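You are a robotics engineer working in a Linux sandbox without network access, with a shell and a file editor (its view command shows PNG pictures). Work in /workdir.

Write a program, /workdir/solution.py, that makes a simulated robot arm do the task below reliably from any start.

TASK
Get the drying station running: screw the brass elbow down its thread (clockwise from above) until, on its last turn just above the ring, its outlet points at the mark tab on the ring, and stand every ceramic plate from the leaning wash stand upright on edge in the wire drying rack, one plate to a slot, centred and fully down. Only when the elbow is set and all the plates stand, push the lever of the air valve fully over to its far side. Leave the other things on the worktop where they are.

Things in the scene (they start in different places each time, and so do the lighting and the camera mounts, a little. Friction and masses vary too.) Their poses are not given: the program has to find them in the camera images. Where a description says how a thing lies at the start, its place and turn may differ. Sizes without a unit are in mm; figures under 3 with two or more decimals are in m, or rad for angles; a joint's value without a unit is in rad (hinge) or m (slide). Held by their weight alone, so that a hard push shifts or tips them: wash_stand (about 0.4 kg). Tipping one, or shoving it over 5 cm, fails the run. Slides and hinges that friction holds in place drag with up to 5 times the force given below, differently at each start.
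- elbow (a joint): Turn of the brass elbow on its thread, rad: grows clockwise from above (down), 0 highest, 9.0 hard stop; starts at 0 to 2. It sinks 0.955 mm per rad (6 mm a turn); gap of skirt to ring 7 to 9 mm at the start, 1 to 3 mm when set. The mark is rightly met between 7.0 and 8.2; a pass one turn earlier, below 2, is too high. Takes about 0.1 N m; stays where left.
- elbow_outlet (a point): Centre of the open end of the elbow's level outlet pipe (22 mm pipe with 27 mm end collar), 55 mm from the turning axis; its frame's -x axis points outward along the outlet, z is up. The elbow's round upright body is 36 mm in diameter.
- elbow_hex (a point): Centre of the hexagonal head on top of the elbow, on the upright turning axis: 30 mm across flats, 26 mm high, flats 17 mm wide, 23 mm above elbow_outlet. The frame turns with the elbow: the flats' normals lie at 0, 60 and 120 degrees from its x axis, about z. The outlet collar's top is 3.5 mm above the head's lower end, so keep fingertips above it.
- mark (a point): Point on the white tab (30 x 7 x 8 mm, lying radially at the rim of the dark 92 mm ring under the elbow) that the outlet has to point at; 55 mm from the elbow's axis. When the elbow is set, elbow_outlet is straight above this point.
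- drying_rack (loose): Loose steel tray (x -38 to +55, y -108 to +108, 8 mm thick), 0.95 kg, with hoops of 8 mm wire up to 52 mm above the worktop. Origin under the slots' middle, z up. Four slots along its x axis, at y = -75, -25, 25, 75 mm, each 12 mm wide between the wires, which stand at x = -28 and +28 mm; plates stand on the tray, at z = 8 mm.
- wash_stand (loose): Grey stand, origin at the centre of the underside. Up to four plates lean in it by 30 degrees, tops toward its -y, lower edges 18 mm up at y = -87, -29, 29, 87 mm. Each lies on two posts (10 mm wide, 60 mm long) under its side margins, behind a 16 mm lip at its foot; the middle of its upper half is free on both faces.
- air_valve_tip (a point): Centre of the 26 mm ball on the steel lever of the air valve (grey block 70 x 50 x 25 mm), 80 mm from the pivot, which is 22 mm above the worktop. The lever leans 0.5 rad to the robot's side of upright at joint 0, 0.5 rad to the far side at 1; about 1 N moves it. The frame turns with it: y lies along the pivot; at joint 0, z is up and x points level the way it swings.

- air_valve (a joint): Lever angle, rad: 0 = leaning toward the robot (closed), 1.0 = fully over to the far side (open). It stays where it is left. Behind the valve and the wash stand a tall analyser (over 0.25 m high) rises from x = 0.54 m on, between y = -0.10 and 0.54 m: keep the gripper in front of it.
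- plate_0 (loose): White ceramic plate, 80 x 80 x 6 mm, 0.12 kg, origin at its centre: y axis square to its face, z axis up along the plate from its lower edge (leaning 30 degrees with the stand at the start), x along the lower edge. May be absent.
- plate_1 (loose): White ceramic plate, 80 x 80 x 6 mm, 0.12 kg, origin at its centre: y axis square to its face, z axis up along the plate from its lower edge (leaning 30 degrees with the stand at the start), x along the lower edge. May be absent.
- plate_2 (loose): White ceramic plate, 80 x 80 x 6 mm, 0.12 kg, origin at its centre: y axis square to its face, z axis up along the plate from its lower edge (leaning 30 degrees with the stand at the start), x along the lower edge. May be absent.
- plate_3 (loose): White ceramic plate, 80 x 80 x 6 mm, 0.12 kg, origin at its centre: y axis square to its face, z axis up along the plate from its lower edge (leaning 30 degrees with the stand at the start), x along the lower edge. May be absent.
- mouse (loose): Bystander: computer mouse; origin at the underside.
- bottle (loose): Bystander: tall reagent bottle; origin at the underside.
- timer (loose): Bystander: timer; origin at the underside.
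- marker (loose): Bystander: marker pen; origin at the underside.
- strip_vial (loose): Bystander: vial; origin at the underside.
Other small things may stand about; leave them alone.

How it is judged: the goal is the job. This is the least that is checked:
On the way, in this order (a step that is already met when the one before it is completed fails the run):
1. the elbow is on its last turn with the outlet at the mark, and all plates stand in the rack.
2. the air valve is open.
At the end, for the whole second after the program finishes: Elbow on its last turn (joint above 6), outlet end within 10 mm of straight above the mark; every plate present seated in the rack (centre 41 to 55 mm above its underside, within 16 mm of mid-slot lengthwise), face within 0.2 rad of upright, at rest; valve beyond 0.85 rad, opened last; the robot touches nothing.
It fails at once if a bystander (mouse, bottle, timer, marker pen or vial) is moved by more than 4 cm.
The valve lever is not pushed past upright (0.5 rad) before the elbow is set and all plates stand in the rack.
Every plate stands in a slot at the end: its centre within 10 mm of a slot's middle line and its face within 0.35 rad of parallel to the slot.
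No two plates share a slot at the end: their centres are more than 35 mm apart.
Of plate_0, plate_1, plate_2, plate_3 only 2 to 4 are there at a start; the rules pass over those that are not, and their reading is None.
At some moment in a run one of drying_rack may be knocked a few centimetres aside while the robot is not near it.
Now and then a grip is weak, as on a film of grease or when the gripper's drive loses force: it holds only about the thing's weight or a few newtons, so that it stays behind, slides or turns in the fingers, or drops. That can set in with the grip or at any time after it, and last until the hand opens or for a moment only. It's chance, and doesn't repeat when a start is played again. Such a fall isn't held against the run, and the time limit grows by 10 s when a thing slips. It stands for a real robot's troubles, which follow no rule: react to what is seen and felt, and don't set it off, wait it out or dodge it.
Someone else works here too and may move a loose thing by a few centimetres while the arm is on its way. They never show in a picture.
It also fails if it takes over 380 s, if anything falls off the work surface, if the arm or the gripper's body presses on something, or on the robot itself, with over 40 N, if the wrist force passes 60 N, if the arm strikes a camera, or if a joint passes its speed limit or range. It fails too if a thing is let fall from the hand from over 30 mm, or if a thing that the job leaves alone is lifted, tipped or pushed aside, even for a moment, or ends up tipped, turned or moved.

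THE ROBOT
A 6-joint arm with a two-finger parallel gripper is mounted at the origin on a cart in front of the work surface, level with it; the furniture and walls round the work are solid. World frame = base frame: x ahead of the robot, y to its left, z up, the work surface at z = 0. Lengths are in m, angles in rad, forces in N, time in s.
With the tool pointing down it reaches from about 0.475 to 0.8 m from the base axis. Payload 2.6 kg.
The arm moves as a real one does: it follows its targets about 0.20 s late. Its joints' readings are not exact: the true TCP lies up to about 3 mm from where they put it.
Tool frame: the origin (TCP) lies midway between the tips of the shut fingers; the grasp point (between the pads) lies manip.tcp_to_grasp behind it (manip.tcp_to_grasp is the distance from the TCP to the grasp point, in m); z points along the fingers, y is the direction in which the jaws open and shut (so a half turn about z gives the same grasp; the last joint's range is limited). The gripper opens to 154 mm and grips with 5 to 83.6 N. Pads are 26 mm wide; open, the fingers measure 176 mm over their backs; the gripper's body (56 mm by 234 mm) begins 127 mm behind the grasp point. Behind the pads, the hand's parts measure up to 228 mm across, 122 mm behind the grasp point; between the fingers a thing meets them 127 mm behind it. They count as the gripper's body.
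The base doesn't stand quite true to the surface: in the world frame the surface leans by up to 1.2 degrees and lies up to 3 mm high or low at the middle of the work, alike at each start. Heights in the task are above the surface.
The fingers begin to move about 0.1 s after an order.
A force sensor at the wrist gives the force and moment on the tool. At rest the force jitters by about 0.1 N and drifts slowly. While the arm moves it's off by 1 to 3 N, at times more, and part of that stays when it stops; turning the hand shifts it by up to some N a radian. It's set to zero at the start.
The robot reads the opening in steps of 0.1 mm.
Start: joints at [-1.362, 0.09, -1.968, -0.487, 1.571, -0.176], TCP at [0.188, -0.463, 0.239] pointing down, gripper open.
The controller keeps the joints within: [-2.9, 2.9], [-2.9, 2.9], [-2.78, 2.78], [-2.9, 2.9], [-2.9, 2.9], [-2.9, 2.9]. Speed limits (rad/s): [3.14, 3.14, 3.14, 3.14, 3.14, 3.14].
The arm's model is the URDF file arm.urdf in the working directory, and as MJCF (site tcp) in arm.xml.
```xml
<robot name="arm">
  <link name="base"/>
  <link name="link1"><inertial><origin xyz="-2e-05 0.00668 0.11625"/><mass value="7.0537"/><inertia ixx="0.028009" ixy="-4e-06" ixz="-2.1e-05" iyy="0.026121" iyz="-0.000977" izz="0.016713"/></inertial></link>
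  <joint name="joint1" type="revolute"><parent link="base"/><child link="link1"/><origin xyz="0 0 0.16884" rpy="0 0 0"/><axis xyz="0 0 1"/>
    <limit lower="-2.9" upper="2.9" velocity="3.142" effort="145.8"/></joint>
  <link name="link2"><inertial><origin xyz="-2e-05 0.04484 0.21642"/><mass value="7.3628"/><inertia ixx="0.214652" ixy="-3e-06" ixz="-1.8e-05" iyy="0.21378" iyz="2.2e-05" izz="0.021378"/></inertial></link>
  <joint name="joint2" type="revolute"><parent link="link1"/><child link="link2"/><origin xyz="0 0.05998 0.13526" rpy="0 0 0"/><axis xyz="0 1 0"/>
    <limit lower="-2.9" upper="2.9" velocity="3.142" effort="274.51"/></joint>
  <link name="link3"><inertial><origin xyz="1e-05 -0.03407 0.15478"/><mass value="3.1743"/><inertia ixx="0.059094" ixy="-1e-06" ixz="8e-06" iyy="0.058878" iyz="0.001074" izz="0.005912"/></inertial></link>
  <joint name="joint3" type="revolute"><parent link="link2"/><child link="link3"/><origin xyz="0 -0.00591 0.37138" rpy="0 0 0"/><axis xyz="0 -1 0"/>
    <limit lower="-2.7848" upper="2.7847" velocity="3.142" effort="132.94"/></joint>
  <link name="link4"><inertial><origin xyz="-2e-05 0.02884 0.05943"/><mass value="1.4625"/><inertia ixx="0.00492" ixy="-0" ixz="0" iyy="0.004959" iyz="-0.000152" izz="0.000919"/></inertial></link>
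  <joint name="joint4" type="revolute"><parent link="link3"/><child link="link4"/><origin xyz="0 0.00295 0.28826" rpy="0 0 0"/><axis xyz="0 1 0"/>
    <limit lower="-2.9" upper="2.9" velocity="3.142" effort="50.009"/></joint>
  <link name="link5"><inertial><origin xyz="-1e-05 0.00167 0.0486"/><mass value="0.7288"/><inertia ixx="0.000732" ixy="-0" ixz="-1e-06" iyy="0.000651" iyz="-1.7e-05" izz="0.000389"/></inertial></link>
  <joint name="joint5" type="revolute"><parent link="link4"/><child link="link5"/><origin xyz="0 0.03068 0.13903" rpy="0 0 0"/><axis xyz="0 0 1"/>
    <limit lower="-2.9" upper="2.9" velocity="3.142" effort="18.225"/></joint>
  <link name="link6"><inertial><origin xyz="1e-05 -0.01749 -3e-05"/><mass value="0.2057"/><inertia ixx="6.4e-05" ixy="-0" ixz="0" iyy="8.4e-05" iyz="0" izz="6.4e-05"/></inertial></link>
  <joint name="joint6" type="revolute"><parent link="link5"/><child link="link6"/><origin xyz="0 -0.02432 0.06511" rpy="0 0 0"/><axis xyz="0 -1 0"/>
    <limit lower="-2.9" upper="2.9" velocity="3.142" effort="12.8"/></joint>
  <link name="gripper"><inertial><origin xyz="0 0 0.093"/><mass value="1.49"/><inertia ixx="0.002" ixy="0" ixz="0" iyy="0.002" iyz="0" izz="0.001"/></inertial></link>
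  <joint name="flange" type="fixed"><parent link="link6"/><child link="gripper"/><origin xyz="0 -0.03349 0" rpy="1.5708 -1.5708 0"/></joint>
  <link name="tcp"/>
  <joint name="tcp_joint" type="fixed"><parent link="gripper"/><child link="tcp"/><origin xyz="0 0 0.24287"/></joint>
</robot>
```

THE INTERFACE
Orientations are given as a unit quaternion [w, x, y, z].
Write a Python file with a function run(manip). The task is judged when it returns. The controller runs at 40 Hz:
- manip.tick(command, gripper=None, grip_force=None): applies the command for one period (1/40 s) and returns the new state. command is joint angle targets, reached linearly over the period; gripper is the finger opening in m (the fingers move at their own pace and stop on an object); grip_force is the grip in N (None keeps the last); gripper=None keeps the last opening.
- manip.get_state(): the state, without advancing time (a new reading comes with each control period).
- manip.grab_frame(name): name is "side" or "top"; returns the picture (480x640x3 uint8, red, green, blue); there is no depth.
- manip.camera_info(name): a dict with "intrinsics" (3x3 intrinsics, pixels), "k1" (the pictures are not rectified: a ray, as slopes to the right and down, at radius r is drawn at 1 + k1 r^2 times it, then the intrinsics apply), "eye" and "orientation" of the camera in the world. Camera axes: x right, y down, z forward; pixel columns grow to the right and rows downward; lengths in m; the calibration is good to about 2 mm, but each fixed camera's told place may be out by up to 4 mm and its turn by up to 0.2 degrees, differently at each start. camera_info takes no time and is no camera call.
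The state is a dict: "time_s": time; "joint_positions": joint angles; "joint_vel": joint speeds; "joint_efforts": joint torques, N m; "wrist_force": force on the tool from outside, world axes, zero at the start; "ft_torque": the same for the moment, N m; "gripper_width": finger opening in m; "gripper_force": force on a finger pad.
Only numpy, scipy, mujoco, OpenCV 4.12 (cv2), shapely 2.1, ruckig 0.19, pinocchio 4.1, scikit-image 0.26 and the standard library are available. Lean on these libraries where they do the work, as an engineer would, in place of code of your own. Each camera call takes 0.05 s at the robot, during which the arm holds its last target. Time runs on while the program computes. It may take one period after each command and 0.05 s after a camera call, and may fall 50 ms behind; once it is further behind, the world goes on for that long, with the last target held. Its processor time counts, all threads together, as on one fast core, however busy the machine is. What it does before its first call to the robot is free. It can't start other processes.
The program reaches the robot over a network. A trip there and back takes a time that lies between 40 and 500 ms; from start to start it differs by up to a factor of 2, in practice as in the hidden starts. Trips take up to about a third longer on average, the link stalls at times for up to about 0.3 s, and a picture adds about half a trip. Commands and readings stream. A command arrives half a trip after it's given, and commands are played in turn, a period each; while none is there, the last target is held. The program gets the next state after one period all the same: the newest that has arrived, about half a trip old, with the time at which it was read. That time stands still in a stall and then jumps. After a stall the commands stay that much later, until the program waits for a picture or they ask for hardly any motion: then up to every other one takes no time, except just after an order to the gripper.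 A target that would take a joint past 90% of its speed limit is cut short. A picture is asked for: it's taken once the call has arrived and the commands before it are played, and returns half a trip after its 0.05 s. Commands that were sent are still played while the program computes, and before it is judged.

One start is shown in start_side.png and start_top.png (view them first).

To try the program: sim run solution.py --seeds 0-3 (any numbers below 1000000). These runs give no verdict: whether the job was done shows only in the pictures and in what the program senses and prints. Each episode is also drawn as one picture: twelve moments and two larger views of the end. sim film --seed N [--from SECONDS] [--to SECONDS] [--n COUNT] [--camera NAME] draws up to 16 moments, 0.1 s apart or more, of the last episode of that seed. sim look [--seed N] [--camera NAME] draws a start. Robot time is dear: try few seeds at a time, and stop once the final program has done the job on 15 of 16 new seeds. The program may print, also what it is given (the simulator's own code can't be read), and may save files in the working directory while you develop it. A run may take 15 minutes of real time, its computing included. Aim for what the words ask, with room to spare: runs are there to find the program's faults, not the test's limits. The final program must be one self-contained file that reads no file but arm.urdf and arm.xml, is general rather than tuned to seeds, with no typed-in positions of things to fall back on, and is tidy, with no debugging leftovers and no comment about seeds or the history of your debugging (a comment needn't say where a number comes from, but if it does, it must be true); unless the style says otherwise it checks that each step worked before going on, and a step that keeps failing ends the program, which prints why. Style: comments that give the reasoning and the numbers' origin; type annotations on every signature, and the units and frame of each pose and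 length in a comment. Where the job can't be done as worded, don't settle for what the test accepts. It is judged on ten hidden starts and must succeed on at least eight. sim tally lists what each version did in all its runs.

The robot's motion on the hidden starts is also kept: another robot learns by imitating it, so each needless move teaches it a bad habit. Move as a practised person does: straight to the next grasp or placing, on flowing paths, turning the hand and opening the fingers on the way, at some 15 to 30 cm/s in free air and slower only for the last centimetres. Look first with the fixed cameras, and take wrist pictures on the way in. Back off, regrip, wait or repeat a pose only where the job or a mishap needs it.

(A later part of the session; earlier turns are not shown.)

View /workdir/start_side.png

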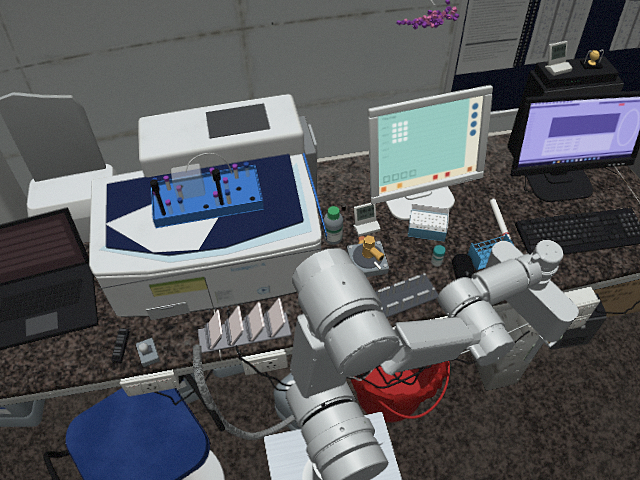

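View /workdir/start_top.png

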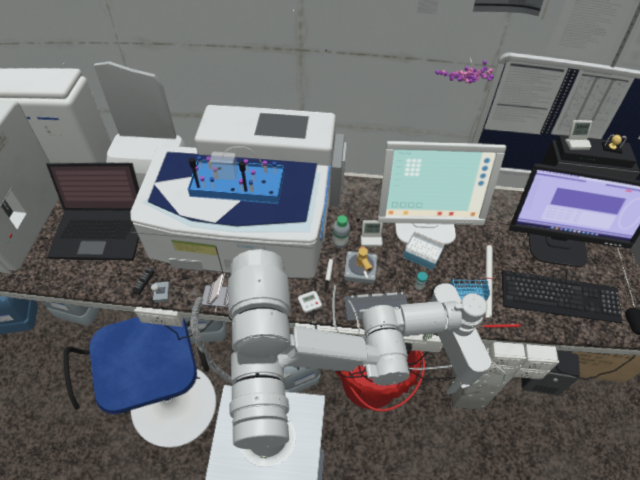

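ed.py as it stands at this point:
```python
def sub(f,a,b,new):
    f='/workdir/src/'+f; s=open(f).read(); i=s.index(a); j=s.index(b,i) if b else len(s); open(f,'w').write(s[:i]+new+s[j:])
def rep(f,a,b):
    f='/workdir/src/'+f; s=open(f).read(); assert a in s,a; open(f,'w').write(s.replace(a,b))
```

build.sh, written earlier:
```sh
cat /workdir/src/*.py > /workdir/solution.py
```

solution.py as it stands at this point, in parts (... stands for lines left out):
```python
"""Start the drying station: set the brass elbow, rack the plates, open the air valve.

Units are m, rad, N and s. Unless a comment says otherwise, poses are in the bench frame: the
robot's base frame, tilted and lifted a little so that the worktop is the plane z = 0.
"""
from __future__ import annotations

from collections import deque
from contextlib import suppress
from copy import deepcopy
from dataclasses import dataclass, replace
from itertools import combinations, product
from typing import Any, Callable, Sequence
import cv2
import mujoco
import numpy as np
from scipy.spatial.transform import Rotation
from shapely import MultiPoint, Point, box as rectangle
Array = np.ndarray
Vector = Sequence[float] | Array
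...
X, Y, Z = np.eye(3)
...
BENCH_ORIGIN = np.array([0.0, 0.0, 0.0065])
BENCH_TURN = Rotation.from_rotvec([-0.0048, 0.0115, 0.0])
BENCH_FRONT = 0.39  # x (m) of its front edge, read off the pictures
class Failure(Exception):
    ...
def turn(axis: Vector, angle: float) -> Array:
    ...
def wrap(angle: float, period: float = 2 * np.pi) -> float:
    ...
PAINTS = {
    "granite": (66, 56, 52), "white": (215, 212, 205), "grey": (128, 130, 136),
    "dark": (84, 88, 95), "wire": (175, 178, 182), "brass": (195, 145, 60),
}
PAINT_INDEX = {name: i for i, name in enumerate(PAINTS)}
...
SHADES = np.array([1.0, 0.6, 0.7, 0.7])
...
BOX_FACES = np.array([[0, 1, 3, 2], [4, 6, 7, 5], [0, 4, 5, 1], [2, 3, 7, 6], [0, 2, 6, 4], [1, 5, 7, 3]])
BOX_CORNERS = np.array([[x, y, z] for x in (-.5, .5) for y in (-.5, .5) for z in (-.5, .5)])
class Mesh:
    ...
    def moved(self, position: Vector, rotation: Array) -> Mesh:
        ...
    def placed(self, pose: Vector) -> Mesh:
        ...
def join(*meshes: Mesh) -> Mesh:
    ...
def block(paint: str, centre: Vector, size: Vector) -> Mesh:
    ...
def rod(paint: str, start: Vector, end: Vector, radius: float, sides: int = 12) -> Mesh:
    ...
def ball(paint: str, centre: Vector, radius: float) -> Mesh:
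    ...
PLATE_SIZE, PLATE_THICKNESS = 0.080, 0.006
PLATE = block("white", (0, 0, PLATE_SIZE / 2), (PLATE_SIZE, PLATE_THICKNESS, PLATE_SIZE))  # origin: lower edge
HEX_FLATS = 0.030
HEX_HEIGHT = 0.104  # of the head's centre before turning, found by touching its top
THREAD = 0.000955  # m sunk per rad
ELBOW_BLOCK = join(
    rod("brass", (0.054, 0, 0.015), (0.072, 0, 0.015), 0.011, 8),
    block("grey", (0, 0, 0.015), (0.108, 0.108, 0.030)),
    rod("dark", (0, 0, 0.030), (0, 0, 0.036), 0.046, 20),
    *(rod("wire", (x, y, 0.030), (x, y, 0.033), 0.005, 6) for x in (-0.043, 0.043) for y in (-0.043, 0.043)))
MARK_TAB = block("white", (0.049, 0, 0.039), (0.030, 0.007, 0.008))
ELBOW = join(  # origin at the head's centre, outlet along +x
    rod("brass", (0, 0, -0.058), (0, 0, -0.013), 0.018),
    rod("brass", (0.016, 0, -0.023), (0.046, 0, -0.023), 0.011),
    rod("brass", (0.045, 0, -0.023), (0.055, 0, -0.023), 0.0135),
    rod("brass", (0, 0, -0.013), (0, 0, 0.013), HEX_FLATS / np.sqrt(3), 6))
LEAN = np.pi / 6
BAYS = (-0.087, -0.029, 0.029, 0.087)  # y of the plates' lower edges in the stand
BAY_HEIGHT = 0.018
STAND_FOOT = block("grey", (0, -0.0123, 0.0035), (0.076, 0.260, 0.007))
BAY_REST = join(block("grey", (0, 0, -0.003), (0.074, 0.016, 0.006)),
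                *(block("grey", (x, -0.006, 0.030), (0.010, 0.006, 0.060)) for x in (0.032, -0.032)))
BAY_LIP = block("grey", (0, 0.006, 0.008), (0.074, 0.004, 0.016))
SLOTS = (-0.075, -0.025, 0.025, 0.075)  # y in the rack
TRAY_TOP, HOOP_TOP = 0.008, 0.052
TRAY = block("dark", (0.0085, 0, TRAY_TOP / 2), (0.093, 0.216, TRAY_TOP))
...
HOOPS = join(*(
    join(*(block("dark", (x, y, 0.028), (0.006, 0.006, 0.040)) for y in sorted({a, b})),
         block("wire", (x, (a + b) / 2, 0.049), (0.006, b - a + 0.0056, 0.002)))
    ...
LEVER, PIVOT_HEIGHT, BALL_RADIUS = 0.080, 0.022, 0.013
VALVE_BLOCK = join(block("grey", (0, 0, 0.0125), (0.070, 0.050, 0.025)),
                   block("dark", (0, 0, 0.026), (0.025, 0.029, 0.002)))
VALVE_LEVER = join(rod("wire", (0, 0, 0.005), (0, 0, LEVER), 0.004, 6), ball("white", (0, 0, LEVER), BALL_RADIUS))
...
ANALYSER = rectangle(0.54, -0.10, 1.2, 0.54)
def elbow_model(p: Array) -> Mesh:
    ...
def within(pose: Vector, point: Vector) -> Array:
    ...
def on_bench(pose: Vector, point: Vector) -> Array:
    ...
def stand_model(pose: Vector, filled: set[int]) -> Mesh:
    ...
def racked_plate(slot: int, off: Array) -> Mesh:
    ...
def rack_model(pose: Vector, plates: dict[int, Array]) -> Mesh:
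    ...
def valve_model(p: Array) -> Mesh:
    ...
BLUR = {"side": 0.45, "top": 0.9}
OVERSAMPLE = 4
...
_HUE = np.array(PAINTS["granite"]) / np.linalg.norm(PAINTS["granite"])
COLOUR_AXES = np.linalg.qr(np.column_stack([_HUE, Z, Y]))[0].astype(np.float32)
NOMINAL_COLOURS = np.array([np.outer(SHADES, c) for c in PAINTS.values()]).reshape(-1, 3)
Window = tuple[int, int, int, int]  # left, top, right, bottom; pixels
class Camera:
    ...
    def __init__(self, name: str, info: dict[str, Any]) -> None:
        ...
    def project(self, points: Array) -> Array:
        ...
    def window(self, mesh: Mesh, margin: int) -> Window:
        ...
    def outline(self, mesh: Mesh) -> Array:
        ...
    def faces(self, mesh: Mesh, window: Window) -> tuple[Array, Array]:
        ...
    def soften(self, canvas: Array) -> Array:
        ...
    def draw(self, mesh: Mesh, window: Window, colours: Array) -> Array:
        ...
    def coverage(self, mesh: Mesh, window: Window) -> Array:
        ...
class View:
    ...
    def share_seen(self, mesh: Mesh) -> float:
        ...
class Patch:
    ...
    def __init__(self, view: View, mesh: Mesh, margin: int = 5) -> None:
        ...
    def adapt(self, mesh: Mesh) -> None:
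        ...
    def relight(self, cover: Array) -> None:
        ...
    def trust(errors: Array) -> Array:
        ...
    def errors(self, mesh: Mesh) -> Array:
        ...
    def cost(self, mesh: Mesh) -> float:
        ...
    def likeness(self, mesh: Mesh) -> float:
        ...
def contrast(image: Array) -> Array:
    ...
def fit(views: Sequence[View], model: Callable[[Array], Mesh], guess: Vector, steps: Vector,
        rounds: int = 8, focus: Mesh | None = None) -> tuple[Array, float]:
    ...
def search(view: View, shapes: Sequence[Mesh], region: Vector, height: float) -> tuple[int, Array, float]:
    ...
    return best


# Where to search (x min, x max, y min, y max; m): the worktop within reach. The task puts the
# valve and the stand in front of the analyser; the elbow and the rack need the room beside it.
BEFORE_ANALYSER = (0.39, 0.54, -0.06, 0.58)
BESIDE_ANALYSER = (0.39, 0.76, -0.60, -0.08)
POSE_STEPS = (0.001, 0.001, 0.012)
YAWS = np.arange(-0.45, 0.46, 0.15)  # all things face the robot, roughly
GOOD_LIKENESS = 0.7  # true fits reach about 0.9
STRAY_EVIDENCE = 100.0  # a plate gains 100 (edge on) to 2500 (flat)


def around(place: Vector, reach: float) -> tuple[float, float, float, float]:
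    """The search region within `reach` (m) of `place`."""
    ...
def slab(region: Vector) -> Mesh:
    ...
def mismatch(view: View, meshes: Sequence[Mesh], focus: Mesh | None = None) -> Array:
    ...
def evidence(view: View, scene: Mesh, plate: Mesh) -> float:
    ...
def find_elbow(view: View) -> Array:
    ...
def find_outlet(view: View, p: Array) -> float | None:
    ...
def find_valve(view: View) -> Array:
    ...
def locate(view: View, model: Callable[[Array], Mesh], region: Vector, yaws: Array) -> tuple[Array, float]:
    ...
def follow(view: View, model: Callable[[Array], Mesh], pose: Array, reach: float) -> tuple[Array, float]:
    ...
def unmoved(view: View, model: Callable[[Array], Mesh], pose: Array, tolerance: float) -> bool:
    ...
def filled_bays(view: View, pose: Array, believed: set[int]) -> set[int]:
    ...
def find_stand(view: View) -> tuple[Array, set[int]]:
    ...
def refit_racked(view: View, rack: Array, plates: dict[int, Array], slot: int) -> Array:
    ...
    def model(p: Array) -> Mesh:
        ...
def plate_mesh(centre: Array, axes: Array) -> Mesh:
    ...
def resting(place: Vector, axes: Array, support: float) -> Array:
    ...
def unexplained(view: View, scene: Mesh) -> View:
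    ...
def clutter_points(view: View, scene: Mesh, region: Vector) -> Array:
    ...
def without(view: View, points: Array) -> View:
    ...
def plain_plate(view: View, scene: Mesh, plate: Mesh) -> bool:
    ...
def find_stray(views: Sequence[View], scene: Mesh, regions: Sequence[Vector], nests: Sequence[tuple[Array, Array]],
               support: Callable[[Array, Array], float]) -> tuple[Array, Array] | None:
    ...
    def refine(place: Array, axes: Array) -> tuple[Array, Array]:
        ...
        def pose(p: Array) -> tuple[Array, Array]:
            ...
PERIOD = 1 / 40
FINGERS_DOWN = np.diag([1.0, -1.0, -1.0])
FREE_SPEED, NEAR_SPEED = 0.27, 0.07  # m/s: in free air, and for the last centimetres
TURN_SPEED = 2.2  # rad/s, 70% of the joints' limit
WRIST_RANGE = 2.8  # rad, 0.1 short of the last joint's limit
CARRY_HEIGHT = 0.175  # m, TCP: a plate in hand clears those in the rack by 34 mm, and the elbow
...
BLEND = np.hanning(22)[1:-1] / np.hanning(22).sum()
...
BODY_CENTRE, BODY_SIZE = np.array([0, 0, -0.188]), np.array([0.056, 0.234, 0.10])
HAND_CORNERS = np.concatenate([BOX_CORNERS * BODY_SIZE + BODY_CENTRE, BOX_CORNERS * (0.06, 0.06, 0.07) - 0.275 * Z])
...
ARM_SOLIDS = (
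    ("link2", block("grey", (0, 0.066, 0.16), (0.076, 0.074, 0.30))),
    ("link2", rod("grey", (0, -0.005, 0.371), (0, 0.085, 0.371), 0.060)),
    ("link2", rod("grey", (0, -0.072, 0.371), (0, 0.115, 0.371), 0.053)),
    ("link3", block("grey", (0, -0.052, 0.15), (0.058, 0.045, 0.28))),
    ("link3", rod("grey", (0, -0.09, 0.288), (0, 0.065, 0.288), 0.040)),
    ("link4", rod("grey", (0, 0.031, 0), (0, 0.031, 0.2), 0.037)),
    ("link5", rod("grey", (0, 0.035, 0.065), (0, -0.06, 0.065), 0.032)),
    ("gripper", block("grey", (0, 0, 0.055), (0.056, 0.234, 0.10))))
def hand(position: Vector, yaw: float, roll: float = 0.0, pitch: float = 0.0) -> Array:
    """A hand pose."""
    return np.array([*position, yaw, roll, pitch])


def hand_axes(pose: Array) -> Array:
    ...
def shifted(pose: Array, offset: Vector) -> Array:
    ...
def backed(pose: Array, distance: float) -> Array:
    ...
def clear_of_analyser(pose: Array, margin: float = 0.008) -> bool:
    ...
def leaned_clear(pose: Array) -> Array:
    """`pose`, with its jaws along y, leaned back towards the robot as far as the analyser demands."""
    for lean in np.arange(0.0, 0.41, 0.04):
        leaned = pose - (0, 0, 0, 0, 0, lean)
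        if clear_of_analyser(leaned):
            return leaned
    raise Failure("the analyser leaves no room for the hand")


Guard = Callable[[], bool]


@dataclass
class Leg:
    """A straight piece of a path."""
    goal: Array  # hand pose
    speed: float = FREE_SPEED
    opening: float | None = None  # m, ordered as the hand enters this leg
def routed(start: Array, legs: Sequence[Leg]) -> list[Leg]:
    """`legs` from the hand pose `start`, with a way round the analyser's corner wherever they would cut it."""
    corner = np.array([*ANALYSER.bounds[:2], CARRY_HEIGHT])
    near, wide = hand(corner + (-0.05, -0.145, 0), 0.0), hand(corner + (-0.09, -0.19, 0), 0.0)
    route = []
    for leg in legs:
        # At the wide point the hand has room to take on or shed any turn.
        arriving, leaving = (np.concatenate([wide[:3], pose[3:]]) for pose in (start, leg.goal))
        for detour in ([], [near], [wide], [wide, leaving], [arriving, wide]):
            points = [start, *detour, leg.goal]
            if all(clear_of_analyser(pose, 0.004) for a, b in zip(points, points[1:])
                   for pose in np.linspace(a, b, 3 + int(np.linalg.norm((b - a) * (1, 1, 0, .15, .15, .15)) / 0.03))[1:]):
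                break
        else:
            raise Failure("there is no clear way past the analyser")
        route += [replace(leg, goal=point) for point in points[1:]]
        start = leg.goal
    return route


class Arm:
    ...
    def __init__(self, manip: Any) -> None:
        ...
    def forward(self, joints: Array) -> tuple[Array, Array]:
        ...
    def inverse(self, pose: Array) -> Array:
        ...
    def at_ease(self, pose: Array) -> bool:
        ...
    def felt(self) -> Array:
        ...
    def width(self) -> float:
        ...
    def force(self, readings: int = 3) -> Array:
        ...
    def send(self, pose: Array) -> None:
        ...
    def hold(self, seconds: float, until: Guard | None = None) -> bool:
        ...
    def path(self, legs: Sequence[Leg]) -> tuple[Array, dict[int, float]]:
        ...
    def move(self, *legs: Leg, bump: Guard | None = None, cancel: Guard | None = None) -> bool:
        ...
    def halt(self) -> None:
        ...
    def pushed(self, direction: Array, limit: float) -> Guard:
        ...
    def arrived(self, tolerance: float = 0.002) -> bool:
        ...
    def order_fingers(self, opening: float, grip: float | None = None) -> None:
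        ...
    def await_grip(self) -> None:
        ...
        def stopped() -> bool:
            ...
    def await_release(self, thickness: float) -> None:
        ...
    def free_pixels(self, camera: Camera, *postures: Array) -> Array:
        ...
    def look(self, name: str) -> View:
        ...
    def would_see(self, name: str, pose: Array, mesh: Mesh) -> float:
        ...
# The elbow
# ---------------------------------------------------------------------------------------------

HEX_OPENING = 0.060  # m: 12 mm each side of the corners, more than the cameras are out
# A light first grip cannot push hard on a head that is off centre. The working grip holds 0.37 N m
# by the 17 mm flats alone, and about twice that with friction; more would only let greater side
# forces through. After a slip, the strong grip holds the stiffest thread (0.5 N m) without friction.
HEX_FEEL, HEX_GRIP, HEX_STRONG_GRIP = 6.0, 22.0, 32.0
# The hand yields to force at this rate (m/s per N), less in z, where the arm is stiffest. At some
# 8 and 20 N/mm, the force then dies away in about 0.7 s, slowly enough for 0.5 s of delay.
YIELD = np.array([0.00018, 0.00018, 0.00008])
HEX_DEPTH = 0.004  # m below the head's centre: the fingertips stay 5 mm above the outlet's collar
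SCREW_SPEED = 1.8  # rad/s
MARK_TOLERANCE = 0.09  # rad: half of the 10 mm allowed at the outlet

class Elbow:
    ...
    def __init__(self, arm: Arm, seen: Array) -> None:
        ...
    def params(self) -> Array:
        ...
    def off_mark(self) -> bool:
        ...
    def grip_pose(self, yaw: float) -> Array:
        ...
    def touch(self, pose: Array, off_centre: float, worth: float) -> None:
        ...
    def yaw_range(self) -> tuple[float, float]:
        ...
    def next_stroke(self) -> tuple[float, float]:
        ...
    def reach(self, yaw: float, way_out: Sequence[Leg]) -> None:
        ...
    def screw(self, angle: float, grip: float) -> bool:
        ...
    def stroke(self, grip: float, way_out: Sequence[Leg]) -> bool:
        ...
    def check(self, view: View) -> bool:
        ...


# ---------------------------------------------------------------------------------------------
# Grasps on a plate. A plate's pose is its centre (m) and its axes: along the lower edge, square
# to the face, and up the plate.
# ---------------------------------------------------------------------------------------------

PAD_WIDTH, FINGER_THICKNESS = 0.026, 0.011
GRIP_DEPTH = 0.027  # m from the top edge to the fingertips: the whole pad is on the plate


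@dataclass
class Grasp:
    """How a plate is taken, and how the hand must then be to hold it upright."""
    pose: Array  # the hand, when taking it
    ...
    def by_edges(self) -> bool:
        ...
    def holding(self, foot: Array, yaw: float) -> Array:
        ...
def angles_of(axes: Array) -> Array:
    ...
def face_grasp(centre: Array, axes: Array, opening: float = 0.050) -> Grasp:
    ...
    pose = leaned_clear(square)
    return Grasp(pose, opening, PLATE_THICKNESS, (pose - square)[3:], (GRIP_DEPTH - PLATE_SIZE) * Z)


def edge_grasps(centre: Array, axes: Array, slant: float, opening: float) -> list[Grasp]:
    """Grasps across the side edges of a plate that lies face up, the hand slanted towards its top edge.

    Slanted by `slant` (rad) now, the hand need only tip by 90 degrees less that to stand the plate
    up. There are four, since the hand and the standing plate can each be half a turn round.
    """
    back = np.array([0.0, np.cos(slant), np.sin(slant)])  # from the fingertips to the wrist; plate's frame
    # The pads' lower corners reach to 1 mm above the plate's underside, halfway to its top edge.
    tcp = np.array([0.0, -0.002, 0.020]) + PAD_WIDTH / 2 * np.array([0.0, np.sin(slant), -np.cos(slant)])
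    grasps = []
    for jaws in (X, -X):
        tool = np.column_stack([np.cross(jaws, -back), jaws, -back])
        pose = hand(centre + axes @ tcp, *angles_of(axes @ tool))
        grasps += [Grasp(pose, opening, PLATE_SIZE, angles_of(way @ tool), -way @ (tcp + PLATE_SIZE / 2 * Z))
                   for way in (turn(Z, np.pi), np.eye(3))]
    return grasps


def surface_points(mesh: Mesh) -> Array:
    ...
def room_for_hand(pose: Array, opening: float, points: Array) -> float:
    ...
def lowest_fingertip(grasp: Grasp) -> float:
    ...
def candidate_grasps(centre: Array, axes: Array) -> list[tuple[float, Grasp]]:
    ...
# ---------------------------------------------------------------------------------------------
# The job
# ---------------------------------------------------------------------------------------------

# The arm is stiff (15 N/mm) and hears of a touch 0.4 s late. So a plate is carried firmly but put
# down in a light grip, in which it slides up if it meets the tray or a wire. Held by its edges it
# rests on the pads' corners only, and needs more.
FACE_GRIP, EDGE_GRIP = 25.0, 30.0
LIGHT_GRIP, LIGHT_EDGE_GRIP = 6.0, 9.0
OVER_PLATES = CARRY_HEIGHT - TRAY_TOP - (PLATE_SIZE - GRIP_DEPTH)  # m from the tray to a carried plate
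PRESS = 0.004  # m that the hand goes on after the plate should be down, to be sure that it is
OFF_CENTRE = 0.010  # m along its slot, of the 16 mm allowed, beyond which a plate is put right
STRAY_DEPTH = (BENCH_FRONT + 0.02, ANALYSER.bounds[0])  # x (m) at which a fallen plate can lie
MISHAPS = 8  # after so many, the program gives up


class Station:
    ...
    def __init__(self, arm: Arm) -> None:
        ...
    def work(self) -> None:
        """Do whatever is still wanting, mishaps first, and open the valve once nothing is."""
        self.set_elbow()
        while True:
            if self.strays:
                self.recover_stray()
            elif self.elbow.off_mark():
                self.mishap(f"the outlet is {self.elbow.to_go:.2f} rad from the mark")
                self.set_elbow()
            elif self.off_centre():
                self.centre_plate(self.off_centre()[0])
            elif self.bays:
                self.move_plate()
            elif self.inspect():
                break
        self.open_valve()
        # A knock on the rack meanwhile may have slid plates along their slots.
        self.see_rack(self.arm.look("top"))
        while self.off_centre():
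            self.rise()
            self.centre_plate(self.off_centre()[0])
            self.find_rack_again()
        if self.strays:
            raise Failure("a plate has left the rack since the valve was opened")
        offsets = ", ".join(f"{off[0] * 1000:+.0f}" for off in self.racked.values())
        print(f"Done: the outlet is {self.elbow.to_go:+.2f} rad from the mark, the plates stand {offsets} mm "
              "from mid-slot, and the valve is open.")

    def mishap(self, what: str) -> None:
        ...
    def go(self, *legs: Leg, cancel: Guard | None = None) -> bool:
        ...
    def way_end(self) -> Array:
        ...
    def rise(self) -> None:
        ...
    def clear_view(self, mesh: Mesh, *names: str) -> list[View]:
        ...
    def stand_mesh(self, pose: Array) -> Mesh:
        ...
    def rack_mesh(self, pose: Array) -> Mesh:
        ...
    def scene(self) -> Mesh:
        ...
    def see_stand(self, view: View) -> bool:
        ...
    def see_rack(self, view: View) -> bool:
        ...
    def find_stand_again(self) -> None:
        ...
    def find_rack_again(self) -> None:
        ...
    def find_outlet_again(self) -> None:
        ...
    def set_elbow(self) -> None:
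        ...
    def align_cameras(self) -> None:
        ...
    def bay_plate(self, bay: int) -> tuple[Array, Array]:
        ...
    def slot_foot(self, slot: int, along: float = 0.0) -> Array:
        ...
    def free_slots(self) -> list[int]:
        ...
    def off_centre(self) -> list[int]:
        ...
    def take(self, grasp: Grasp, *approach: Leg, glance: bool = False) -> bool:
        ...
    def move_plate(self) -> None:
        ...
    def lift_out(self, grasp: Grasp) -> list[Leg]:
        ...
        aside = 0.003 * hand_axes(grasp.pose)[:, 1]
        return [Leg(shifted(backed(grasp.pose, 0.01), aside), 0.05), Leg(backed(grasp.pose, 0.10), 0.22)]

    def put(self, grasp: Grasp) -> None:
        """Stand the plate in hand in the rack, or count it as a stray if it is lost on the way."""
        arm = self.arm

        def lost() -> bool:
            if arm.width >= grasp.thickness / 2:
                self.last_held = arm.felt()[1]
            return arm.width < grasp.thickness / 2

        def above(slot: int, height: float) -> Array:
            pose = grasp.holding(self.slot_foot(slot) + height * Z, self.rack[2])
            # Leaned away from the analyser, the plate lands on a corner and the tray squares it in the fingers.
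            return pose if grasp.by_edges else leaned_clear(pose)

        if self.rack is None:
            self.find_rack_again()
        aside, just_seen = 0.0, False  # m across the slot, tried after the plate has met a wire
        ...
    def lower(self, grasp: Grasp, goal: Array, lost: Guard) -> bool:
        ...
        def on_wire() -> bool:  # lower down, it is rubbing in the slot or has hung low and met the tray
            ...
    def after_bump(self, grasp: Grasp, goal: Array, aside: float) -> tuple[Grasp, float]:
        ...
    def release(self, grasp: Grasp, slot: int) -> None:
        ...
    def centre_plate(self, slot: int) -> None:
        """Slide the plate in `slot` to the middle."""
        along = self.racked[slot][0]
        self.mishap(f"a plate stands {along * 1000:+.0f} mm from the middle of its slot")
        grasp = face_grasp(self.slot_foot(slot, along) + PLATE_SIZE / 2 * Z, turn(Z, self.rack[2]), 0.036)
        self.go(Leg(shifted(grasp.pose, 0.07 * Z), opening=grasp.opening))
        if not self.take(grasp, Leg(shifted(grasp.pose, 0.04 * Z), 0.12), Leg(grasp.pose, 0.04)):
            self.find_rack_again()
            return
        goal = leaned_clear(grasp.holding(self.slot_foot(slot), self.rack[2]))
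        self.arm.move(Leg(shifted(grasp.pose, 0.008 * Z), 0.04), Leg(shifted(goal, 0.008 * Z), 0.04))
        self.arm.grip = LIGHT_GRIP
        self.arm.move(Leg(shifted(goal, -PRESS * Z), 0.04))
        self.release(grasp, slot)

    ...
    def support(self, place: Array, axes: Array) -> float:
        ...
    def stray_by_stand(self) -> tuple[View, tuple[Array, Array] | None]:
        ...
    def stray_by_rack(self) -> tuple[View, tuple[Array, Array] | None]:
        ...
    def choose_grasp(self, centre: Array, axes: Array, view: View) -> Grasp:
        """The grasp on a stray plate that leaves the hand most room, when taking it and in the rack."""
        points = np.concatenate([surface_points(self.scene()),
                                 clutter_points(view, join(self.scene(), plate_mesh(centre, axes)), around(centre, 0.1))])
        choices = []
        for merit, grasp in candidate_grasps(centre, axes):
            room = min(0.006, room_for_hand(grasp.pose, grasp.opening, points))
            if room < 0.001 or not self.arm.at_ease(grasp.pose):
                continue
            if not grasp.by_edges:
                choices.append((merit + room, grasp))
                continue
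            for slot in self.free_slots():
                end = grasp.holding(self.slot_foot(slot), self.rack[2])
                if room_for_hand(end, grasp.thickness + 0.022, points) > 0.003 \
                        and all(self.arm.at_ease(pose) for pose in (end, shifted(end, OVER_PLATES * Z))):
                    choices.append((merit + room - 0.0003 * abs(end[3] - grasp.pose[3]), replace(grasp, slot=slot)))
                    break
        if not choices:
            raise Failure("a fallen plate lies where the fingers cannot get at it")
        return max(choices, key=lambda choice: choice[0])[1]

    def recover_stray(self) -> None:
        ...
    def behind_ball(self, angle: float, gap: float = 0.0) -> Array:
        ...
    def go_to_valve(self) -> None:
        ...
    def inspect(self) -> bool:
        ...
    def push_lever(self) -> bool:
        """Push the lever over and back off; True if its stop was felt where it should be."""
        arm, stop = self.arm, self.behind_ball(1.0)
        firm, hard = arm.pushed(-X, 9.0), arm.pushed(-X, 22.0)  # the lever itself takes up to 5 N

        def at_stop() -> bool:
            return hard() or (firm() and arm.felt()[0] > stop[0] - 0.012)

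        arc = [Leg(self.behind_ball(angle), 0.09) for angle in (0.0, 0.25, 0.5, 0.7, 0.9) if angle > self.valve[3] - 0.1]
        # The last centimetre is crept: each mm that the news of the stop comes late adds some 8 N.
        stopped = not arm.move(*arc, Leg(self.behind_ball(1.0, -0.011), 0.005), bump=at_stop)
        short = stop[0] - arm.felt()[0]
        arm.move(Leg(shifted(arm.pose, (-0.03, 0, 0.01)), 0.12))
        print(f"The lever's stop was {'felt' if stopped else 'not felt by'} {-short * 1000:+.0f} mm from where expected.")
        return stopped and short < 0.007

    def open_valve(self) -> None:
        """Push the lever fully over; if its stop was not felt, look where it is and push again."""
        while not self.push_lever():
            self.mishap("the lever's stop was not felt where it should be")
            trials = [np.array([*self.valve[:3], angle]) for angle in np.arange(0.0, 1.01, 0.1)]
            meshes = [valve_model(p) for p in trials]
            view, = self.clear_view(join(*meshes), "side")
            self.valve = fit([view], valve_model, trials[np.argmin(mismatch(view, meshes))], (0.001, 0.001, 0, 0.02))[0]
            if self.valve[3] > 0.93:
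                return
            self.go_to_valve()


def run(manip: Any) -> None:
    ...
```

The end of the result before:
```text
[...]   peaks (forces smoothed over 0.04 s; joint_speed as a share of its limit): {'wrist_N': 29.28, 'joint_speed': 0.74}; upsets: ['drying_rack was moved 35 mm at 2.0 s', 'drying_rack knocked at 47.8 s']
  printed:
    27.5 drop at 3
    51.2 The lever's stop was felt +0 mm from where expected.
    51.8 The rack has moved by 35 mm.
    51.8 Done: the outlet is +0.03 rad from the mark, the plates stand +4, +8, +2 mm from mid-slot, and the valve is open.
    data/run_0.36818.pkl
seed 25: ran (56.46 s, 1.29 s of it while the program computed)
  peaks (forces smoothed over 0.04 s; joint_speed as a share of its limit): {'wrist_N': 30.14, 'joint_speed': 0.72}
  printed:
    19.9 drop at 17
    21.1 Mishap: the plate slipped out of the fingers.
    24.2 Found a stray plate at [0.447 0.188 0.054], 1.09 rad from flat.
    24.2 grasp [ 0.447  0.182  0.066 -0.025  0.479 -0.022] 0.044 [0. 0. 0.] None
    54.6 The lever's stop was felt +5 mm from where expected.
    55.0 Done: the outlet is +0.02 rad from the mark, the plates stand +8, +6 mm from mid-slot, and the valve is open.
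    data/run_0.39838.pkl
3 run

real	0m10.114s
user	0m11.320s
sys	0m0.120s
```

```bash
cd /workdir && python - <<'E'
from ed import *
rep('i_job.py','''        self.arm.move(Leg(shifted(grasp.pose, 0.008 * Z), 0.04), Leg(shifted(goal, 0.008 * Z), 0.04))
''','''        just_clear = 0.004 * Z  # of the tray
        self.arm.move(Leg(shifted(grasp.pose, just_clear), 0.02), Leg(shifted(goal, just_clear), 0.04))
''')
rep('h_grasp.py','''    Slanted by `slant` (rad) now, the hand need only tip by 90 degrees less that to stand the plate
    up. There are four, since the hand and the standing plate can each be half a turn round.
''','''    Slanted by `slant` (rad) now, the hand need only tip by 90 degrees less that to stand the plate
    up. There are four, since the hand and the standing plate can each be half a turn round. The
    fingers are `opening` (m) apart on the way in.
''')
E
sh build.sh; python - <<'E'
import ast,re,collections
s=open('/workdir/solution.py').read(); t=ast.parse(s)
for n in ast.walk(t):
    if isinstance(n,ast.FunctionDef):
        if n.returns is None or any(a.annotation is None and a.arg!='self' for a in n.args.args+n.args.kwonlyargs+([n.args.vararg] if n.args.vararg else [])): print('annot',n.name)
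        if not ast.get_docstring(n): print('nodoc',n.name,n.lineno)
import tokenize,io
c=collections.Counter(k.string for k in tokenize.generate_tokens(io.StringIO(s).readline) if k.type==1)
defs=set()
for n in ast.walk(t):
    if isinstance(n,(ast.FunctionDef,ast.ClassDef)): defs.add(n.name)
    if isinstance(n,ast.Name) and isinstance(n.ctx,ast.Store): defs.add(n.id)
    if isinstance(n,ast.Attribute) and isinstance(n.ctx,ast.Store): defs.add(n.attr)
    if isinstance(n,ast.alias): defs.add(n.asname or n.name)
print([d for d in defs if c[d]<2])
for i,l in enumerate(s.split('\n'),1):
    if len(l)>120: print(i,len(l),l)
print(re.findall(r'(?i).*(?:seed|debug|todo).*',s))
E
```

```text
nodoc __init__ 217
nodoc __init__ 304
nodoc model 557
nodoc refine 626
nodoc __init__ 755
nodoc __init__ 947
nodoc __init__ 1197
nodoc pose 629
nodoc stopped 890
nodoc lost 1461
nodoc above 1466
nodoc on_wire 1507
nodoc at_stop 1677
['annotations', 'quat', 'run']
332 123             self.colours = np.linalg.solve(weighted @ a + 0.05 * np.eye(a.shape[1]), weighted @ b + 0.05 * NOMINAL_COLOURS)
354 124         pair = [contrast(picture)[self.near] for picture in (self.image, self.camera.draw(mesh, self.window, self.colours))]
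450 125     return block("granite", (np.mean(region[:2]), np.mean(region[2:]), 0.0), (np.ptp(region[:2]), np.ptp(region[2:]), 0.002))
652 125         if weight > best_evidence and views[0].share_seen(plate) > 0.55 and any(plain_plate(v, scene, plate) for v in views):
743 122                    for pose in np.linspace(a, b, 3 + int(np.linalg.norm((b - a) * (1, 1, 0, .15, .15, .15)) / 0.03))[1:]):
1170 128                 found += [(0.003 * slant + 0.3 * play, grasp) for grasp in edge_grasps(centre, turned, slant, PLATE_SIZE + play)
1590 127         return side, find_stray([without(side, clutter), without(top, clutter)], self.scene(), [gap, own], nests, self.support)
1595 122                                  clutter_points(view, join(self.scene(), plate_mesh(centre, axes)), around(centre, 0.1))])
1639 128         taken = self.take(grasp, Leg(backed(grasp.pose, 0.03), NEAR_SPEED), Leg(grasp.pose, 0.012 if grasp.by_edges else 0.025))
1650 122         centre = on_bench(self.valve, turn(Y, angle - 0.5) @ Z * LEVER + PIVOT_HEIGHT * Z) + (self.depth_error or 0.0) * X
1680 121         arc = [Leg(self.behind_ball(angle), 0.09) for angle in (0.0, 0.25, 0.5, 0.7, 0.9) if angle > self.valve[3] - 0.1]
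1685 122         print(f"The lever's stop was {'felt' if stopped else 'not felt by'} {-short * 1000:+.0f} mm from where expected.")
[]
```

```bash
cd /workdir && python - <<'E'
from ed import *
rep('a_head.py','''Units are m,''','''The plan: find the things by matching drawn models to the two fixed cameras' pictures; screw the
elbow down by its head, feeling out its axis, which also calibrates the cameras; take each plate by
its faces and lower it into a slot, looking at the rack on the way; check everything; push the lever.

Units are m,''')
rep('d_camera.py','''            self.colours = np.linalg.solve(weighted @ a + 0.05 * np.eye(a.shape[1]), weighted @ b + 0.05 * NOMINAL_COLOURS)
''','''            self.colours = np.linalg.solve(weighted @ a + 0.05 * np.eye(a.shape[1]),
                                           weighted @ b + 0.05 * NOMINAL_COLOURS)
''')
rep('d_camera.py','''        pair = [contrast(picture)[self.near] for picture in (self.image, self.camera.draw(mesh, self.window, self.colours))]
''','''        drawing = self.camera.draw(mesh, self.window, self.colours)
        pair = [contrast(picture)[self.near] for picture in (self.image, drawing)]
''')
rep('e_find.py','''    return block("granite", (np.mean(region[:2]), np.mean(region[2:]), 0.0), (np.ptp(region[:2]), np.ptp(region[2:]), 0.002))
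''','''    spans = np.reshape(region, (2, 2))
    return block("granite", (*spans.mean(1), 0.0), (*np.ptp(spans, 1), 0.002))
''')
rep('e_find.py','''        if weight > best_evidence and views[0].share_seen(plate) > 0.55 and any(plain_plate(v, scene, plate) for v in views):
''','''        if weight > best_evidence and views[0].share_seen(plate) > 0.55 \\
                and any(plain_plate(view, scene, plate) for view in views):
''')
rep('e_find.py','POSE_STEPS = (0.001, 0.001, 0.012)\n','POSE_STEPS = (0.001, 0.001, 0.012)  # for `fit`: x m, y m, yaw rad\n')
rep('e_find.py','# all things face the robot, roughly','# rad; all things face the robot, roughly')
rep('f_arm.py','''    corner = np.array([*ANALYSER.bounds[:2], CARRY_HEIGHT])
''','''    def clear_way(a: Array, b: Array) -> bool:
        """Tested every 3 cm that the hand's corners, some 0.15 m from its axis, travel between two poses."""
        count = 3 + int(np.linalg.norm((b - a) * (1, 1, 0, 0.15, 0.15, 0.15)) / 0.03)
        return all(clear_of_analyser(pose, 0.004) for pose in np.linspace(a, b, count)[1:])

    corner = np.array([*ANALYSER.bounds[:2], CARRY_HEIGHT])
    # Two points (m) off the corner: the near one just clears the unturned body, which is 0.234 m long.
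''')
rep('f_arm.py','''            if all(clear_of_analyser(pose, 0.004) for a, b in zip(points, points[1:])
                   for pose in np.linspace(a, b, 3 + int(np.linalg.norm((b - a) * (1, 1, 0, .15, .15, .15)) / 0.03))[1:]):
''','''            if all(map(clear_way, points, points[1:])):
''')
rep('f_arm.py','"""A hand pose."""','"""The hand pose with the TCP at `position` (m), turned by the three angles (rad)."""')
rep('f_arm.py','    speed: float = FREE_SPEED\n','    speed: float = FREE_SPEED  # m/s\n')
rep('h_grasp.py','''                found += [(0.003 * slant + 0.3 * play, grasp) for grasp in edge_grasps(centre, turned, slant, PLATE_SIZE + play)
''','''                found += [(0.003 * slant + 0.3 * play, grasp)
                          for grasp in edge_grasps(centre, turned, slant, PLATE_SIZE + play)
''')
rep('h_grasp.py','FINGER_THICKNESS = 0.026, 0.011\n','FINGER_THICKNESS = 0.026, 0.011  # m, from the gripper\'s data\n')
rep('i_job.py','''        return side, find_stray([without(side, clutter), without(top, clutter)], self.scene(), [gap, own], nests, self.support)
''','''        views = [without(view, clutter) for view in (side, top)]
        return side, find_stray(views, self.scene(), [gap, own], nests, self.support)
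''')
rep('i_job.py','''        points = np.concatenate([surface_points(self.scene()),
                                 clutter_points(view, join(self.scene(), plate_mesh(centre, axes)), around(centre, 0.1))])
''','''        clutter = clutter_points(view, join(self.scene(), plate_mesh(centre, axes)), around(centre, 0.1))
        points = np.concatenate([surface_points(self.scene()), clutter])
''')
rep('i_job.py','''        taken = self.take(grasp, Leg(backed(grasp.pose, 0.03), NEAR_SPEED), Leg(grasp.pose, 0.012 if grasp.by_edges else 0.025))
''','''        last = Leg(grasp.pose, 0.012 if grasp.by_edges else 0.025)
        taken = self.take(grasp, Leg(backed(grasp.pose, 0.03), NEAR_SPEED), last)
''')
rep('i_job.py','''        centre = on_bench(self.valve, turn(Y, angle - 0.5) @ Z * LEVER + PIVOT_HEIGHT * Z) + (self.depth_error or 0.0) * X
''','''        centre = on_bench(self.valve, turn(Y, angle - 0.5) @ Z * LEVER + PIVOT_HEIGHT * Z)
        centre += (self.depth_error or 0.0) * X
''')
rep('i_job.py','''        arc = [Leg(self.behind_ball(angle), 0.09) for angle in (0.0, 0.25, 0.5, 0.7, 0.9) if angle > self.valve[3] - 0.1]
''','''        angles = [angle for angle in (0.0, 0.25, 0.5, 0.7, 0.9) if angle > self.valve[3] - 0.1]
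        arc = [Leg(self.behind_ball(angle), 0.09) for angle in angles]
''')
rep('i_job.py','''        print(f"The lever's stop was {'felt' if stopped else 'not felt by'} {-short * 1000:+.0f} mm from where expected.")
''','')
rep('i_job.py','''        short = stop[0] - arm.felt()[0]
''','''        short = stop[0] - arm.felt()[0]  # m; 7 mm short of the stop the lever is still beyond 0.9 rad
''')
rep('i_job.py','''self.mishap("the lever's stop was not felt where it should be")''','''self.mishap("the lever's stop was not felt where it should be")''')
rep('i_job.py','''"from mid-slot, and the valve is open.")''','''"from mid-slot, and the valve is open.")''')
rep('i_job.py','FACE_GRIP, EDGE_GRIP = 25.0, 30.0\nLIGHT_GRIP, LIGHT_EDGE_GRIP = 6.0, 9.0\n','FACE_GRIP, EDGE_GRIP = 25.0, 30.0  # N\nLIGHT_GRIP, LIGHT_EDGE_GRIP = 6.0, 9.0  # N\n')
rep('i_job.py','''        def lost() -> bool:
''','''        def lost() -> bool:
            """Whether the fingers have closed on nothing; until they have, notes where the hand is."""
''')
rep('i_job.py','''        def above(slot: int, height: float) -> Array:
''','''        def above(slot: int, height: float) -> Array:
            """The hand pose with the plate's lower edge `height` (m) above the tray in `slot`."""
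''')
rep('g_elbow.py','= 6.0, 22.0, 32.0\n','= 6.0, 22.0, 32.0  # N\n')
E
sh build.sh; awk 'length>120' solution.py; python -c "
import numpy as np
print(0.08*(np.sin(.5)-np.sin(.4)))"; grep -n "Each thing in its own" -A8 solution.py
```

```text
0.007200575703644199
117:# Each thing in its own frame (m), origin on the worktop. Sizes are the task's; those it leaves out
118-# (the elbow's block, the stand's foot, the posts' spacing) were fitted to the pictures.
119-
120-PLATE_SIZE, PLATE_THICKNESS = 0.080, 0.006
121-PLATE = block("white", (0, 0, PLATE_SIZE / 2), (PLATE_SIZE, PLATE_THICKNESS, PLATE_SIZE))  # origin: lower edge
122-
123-HEX_FLATS = 0.030
124-HEX_HEIGHT = 0.104  # of the head's centre before turning, found by touching its top
125-THREAD = 0.000955  # m sunk per rad
```

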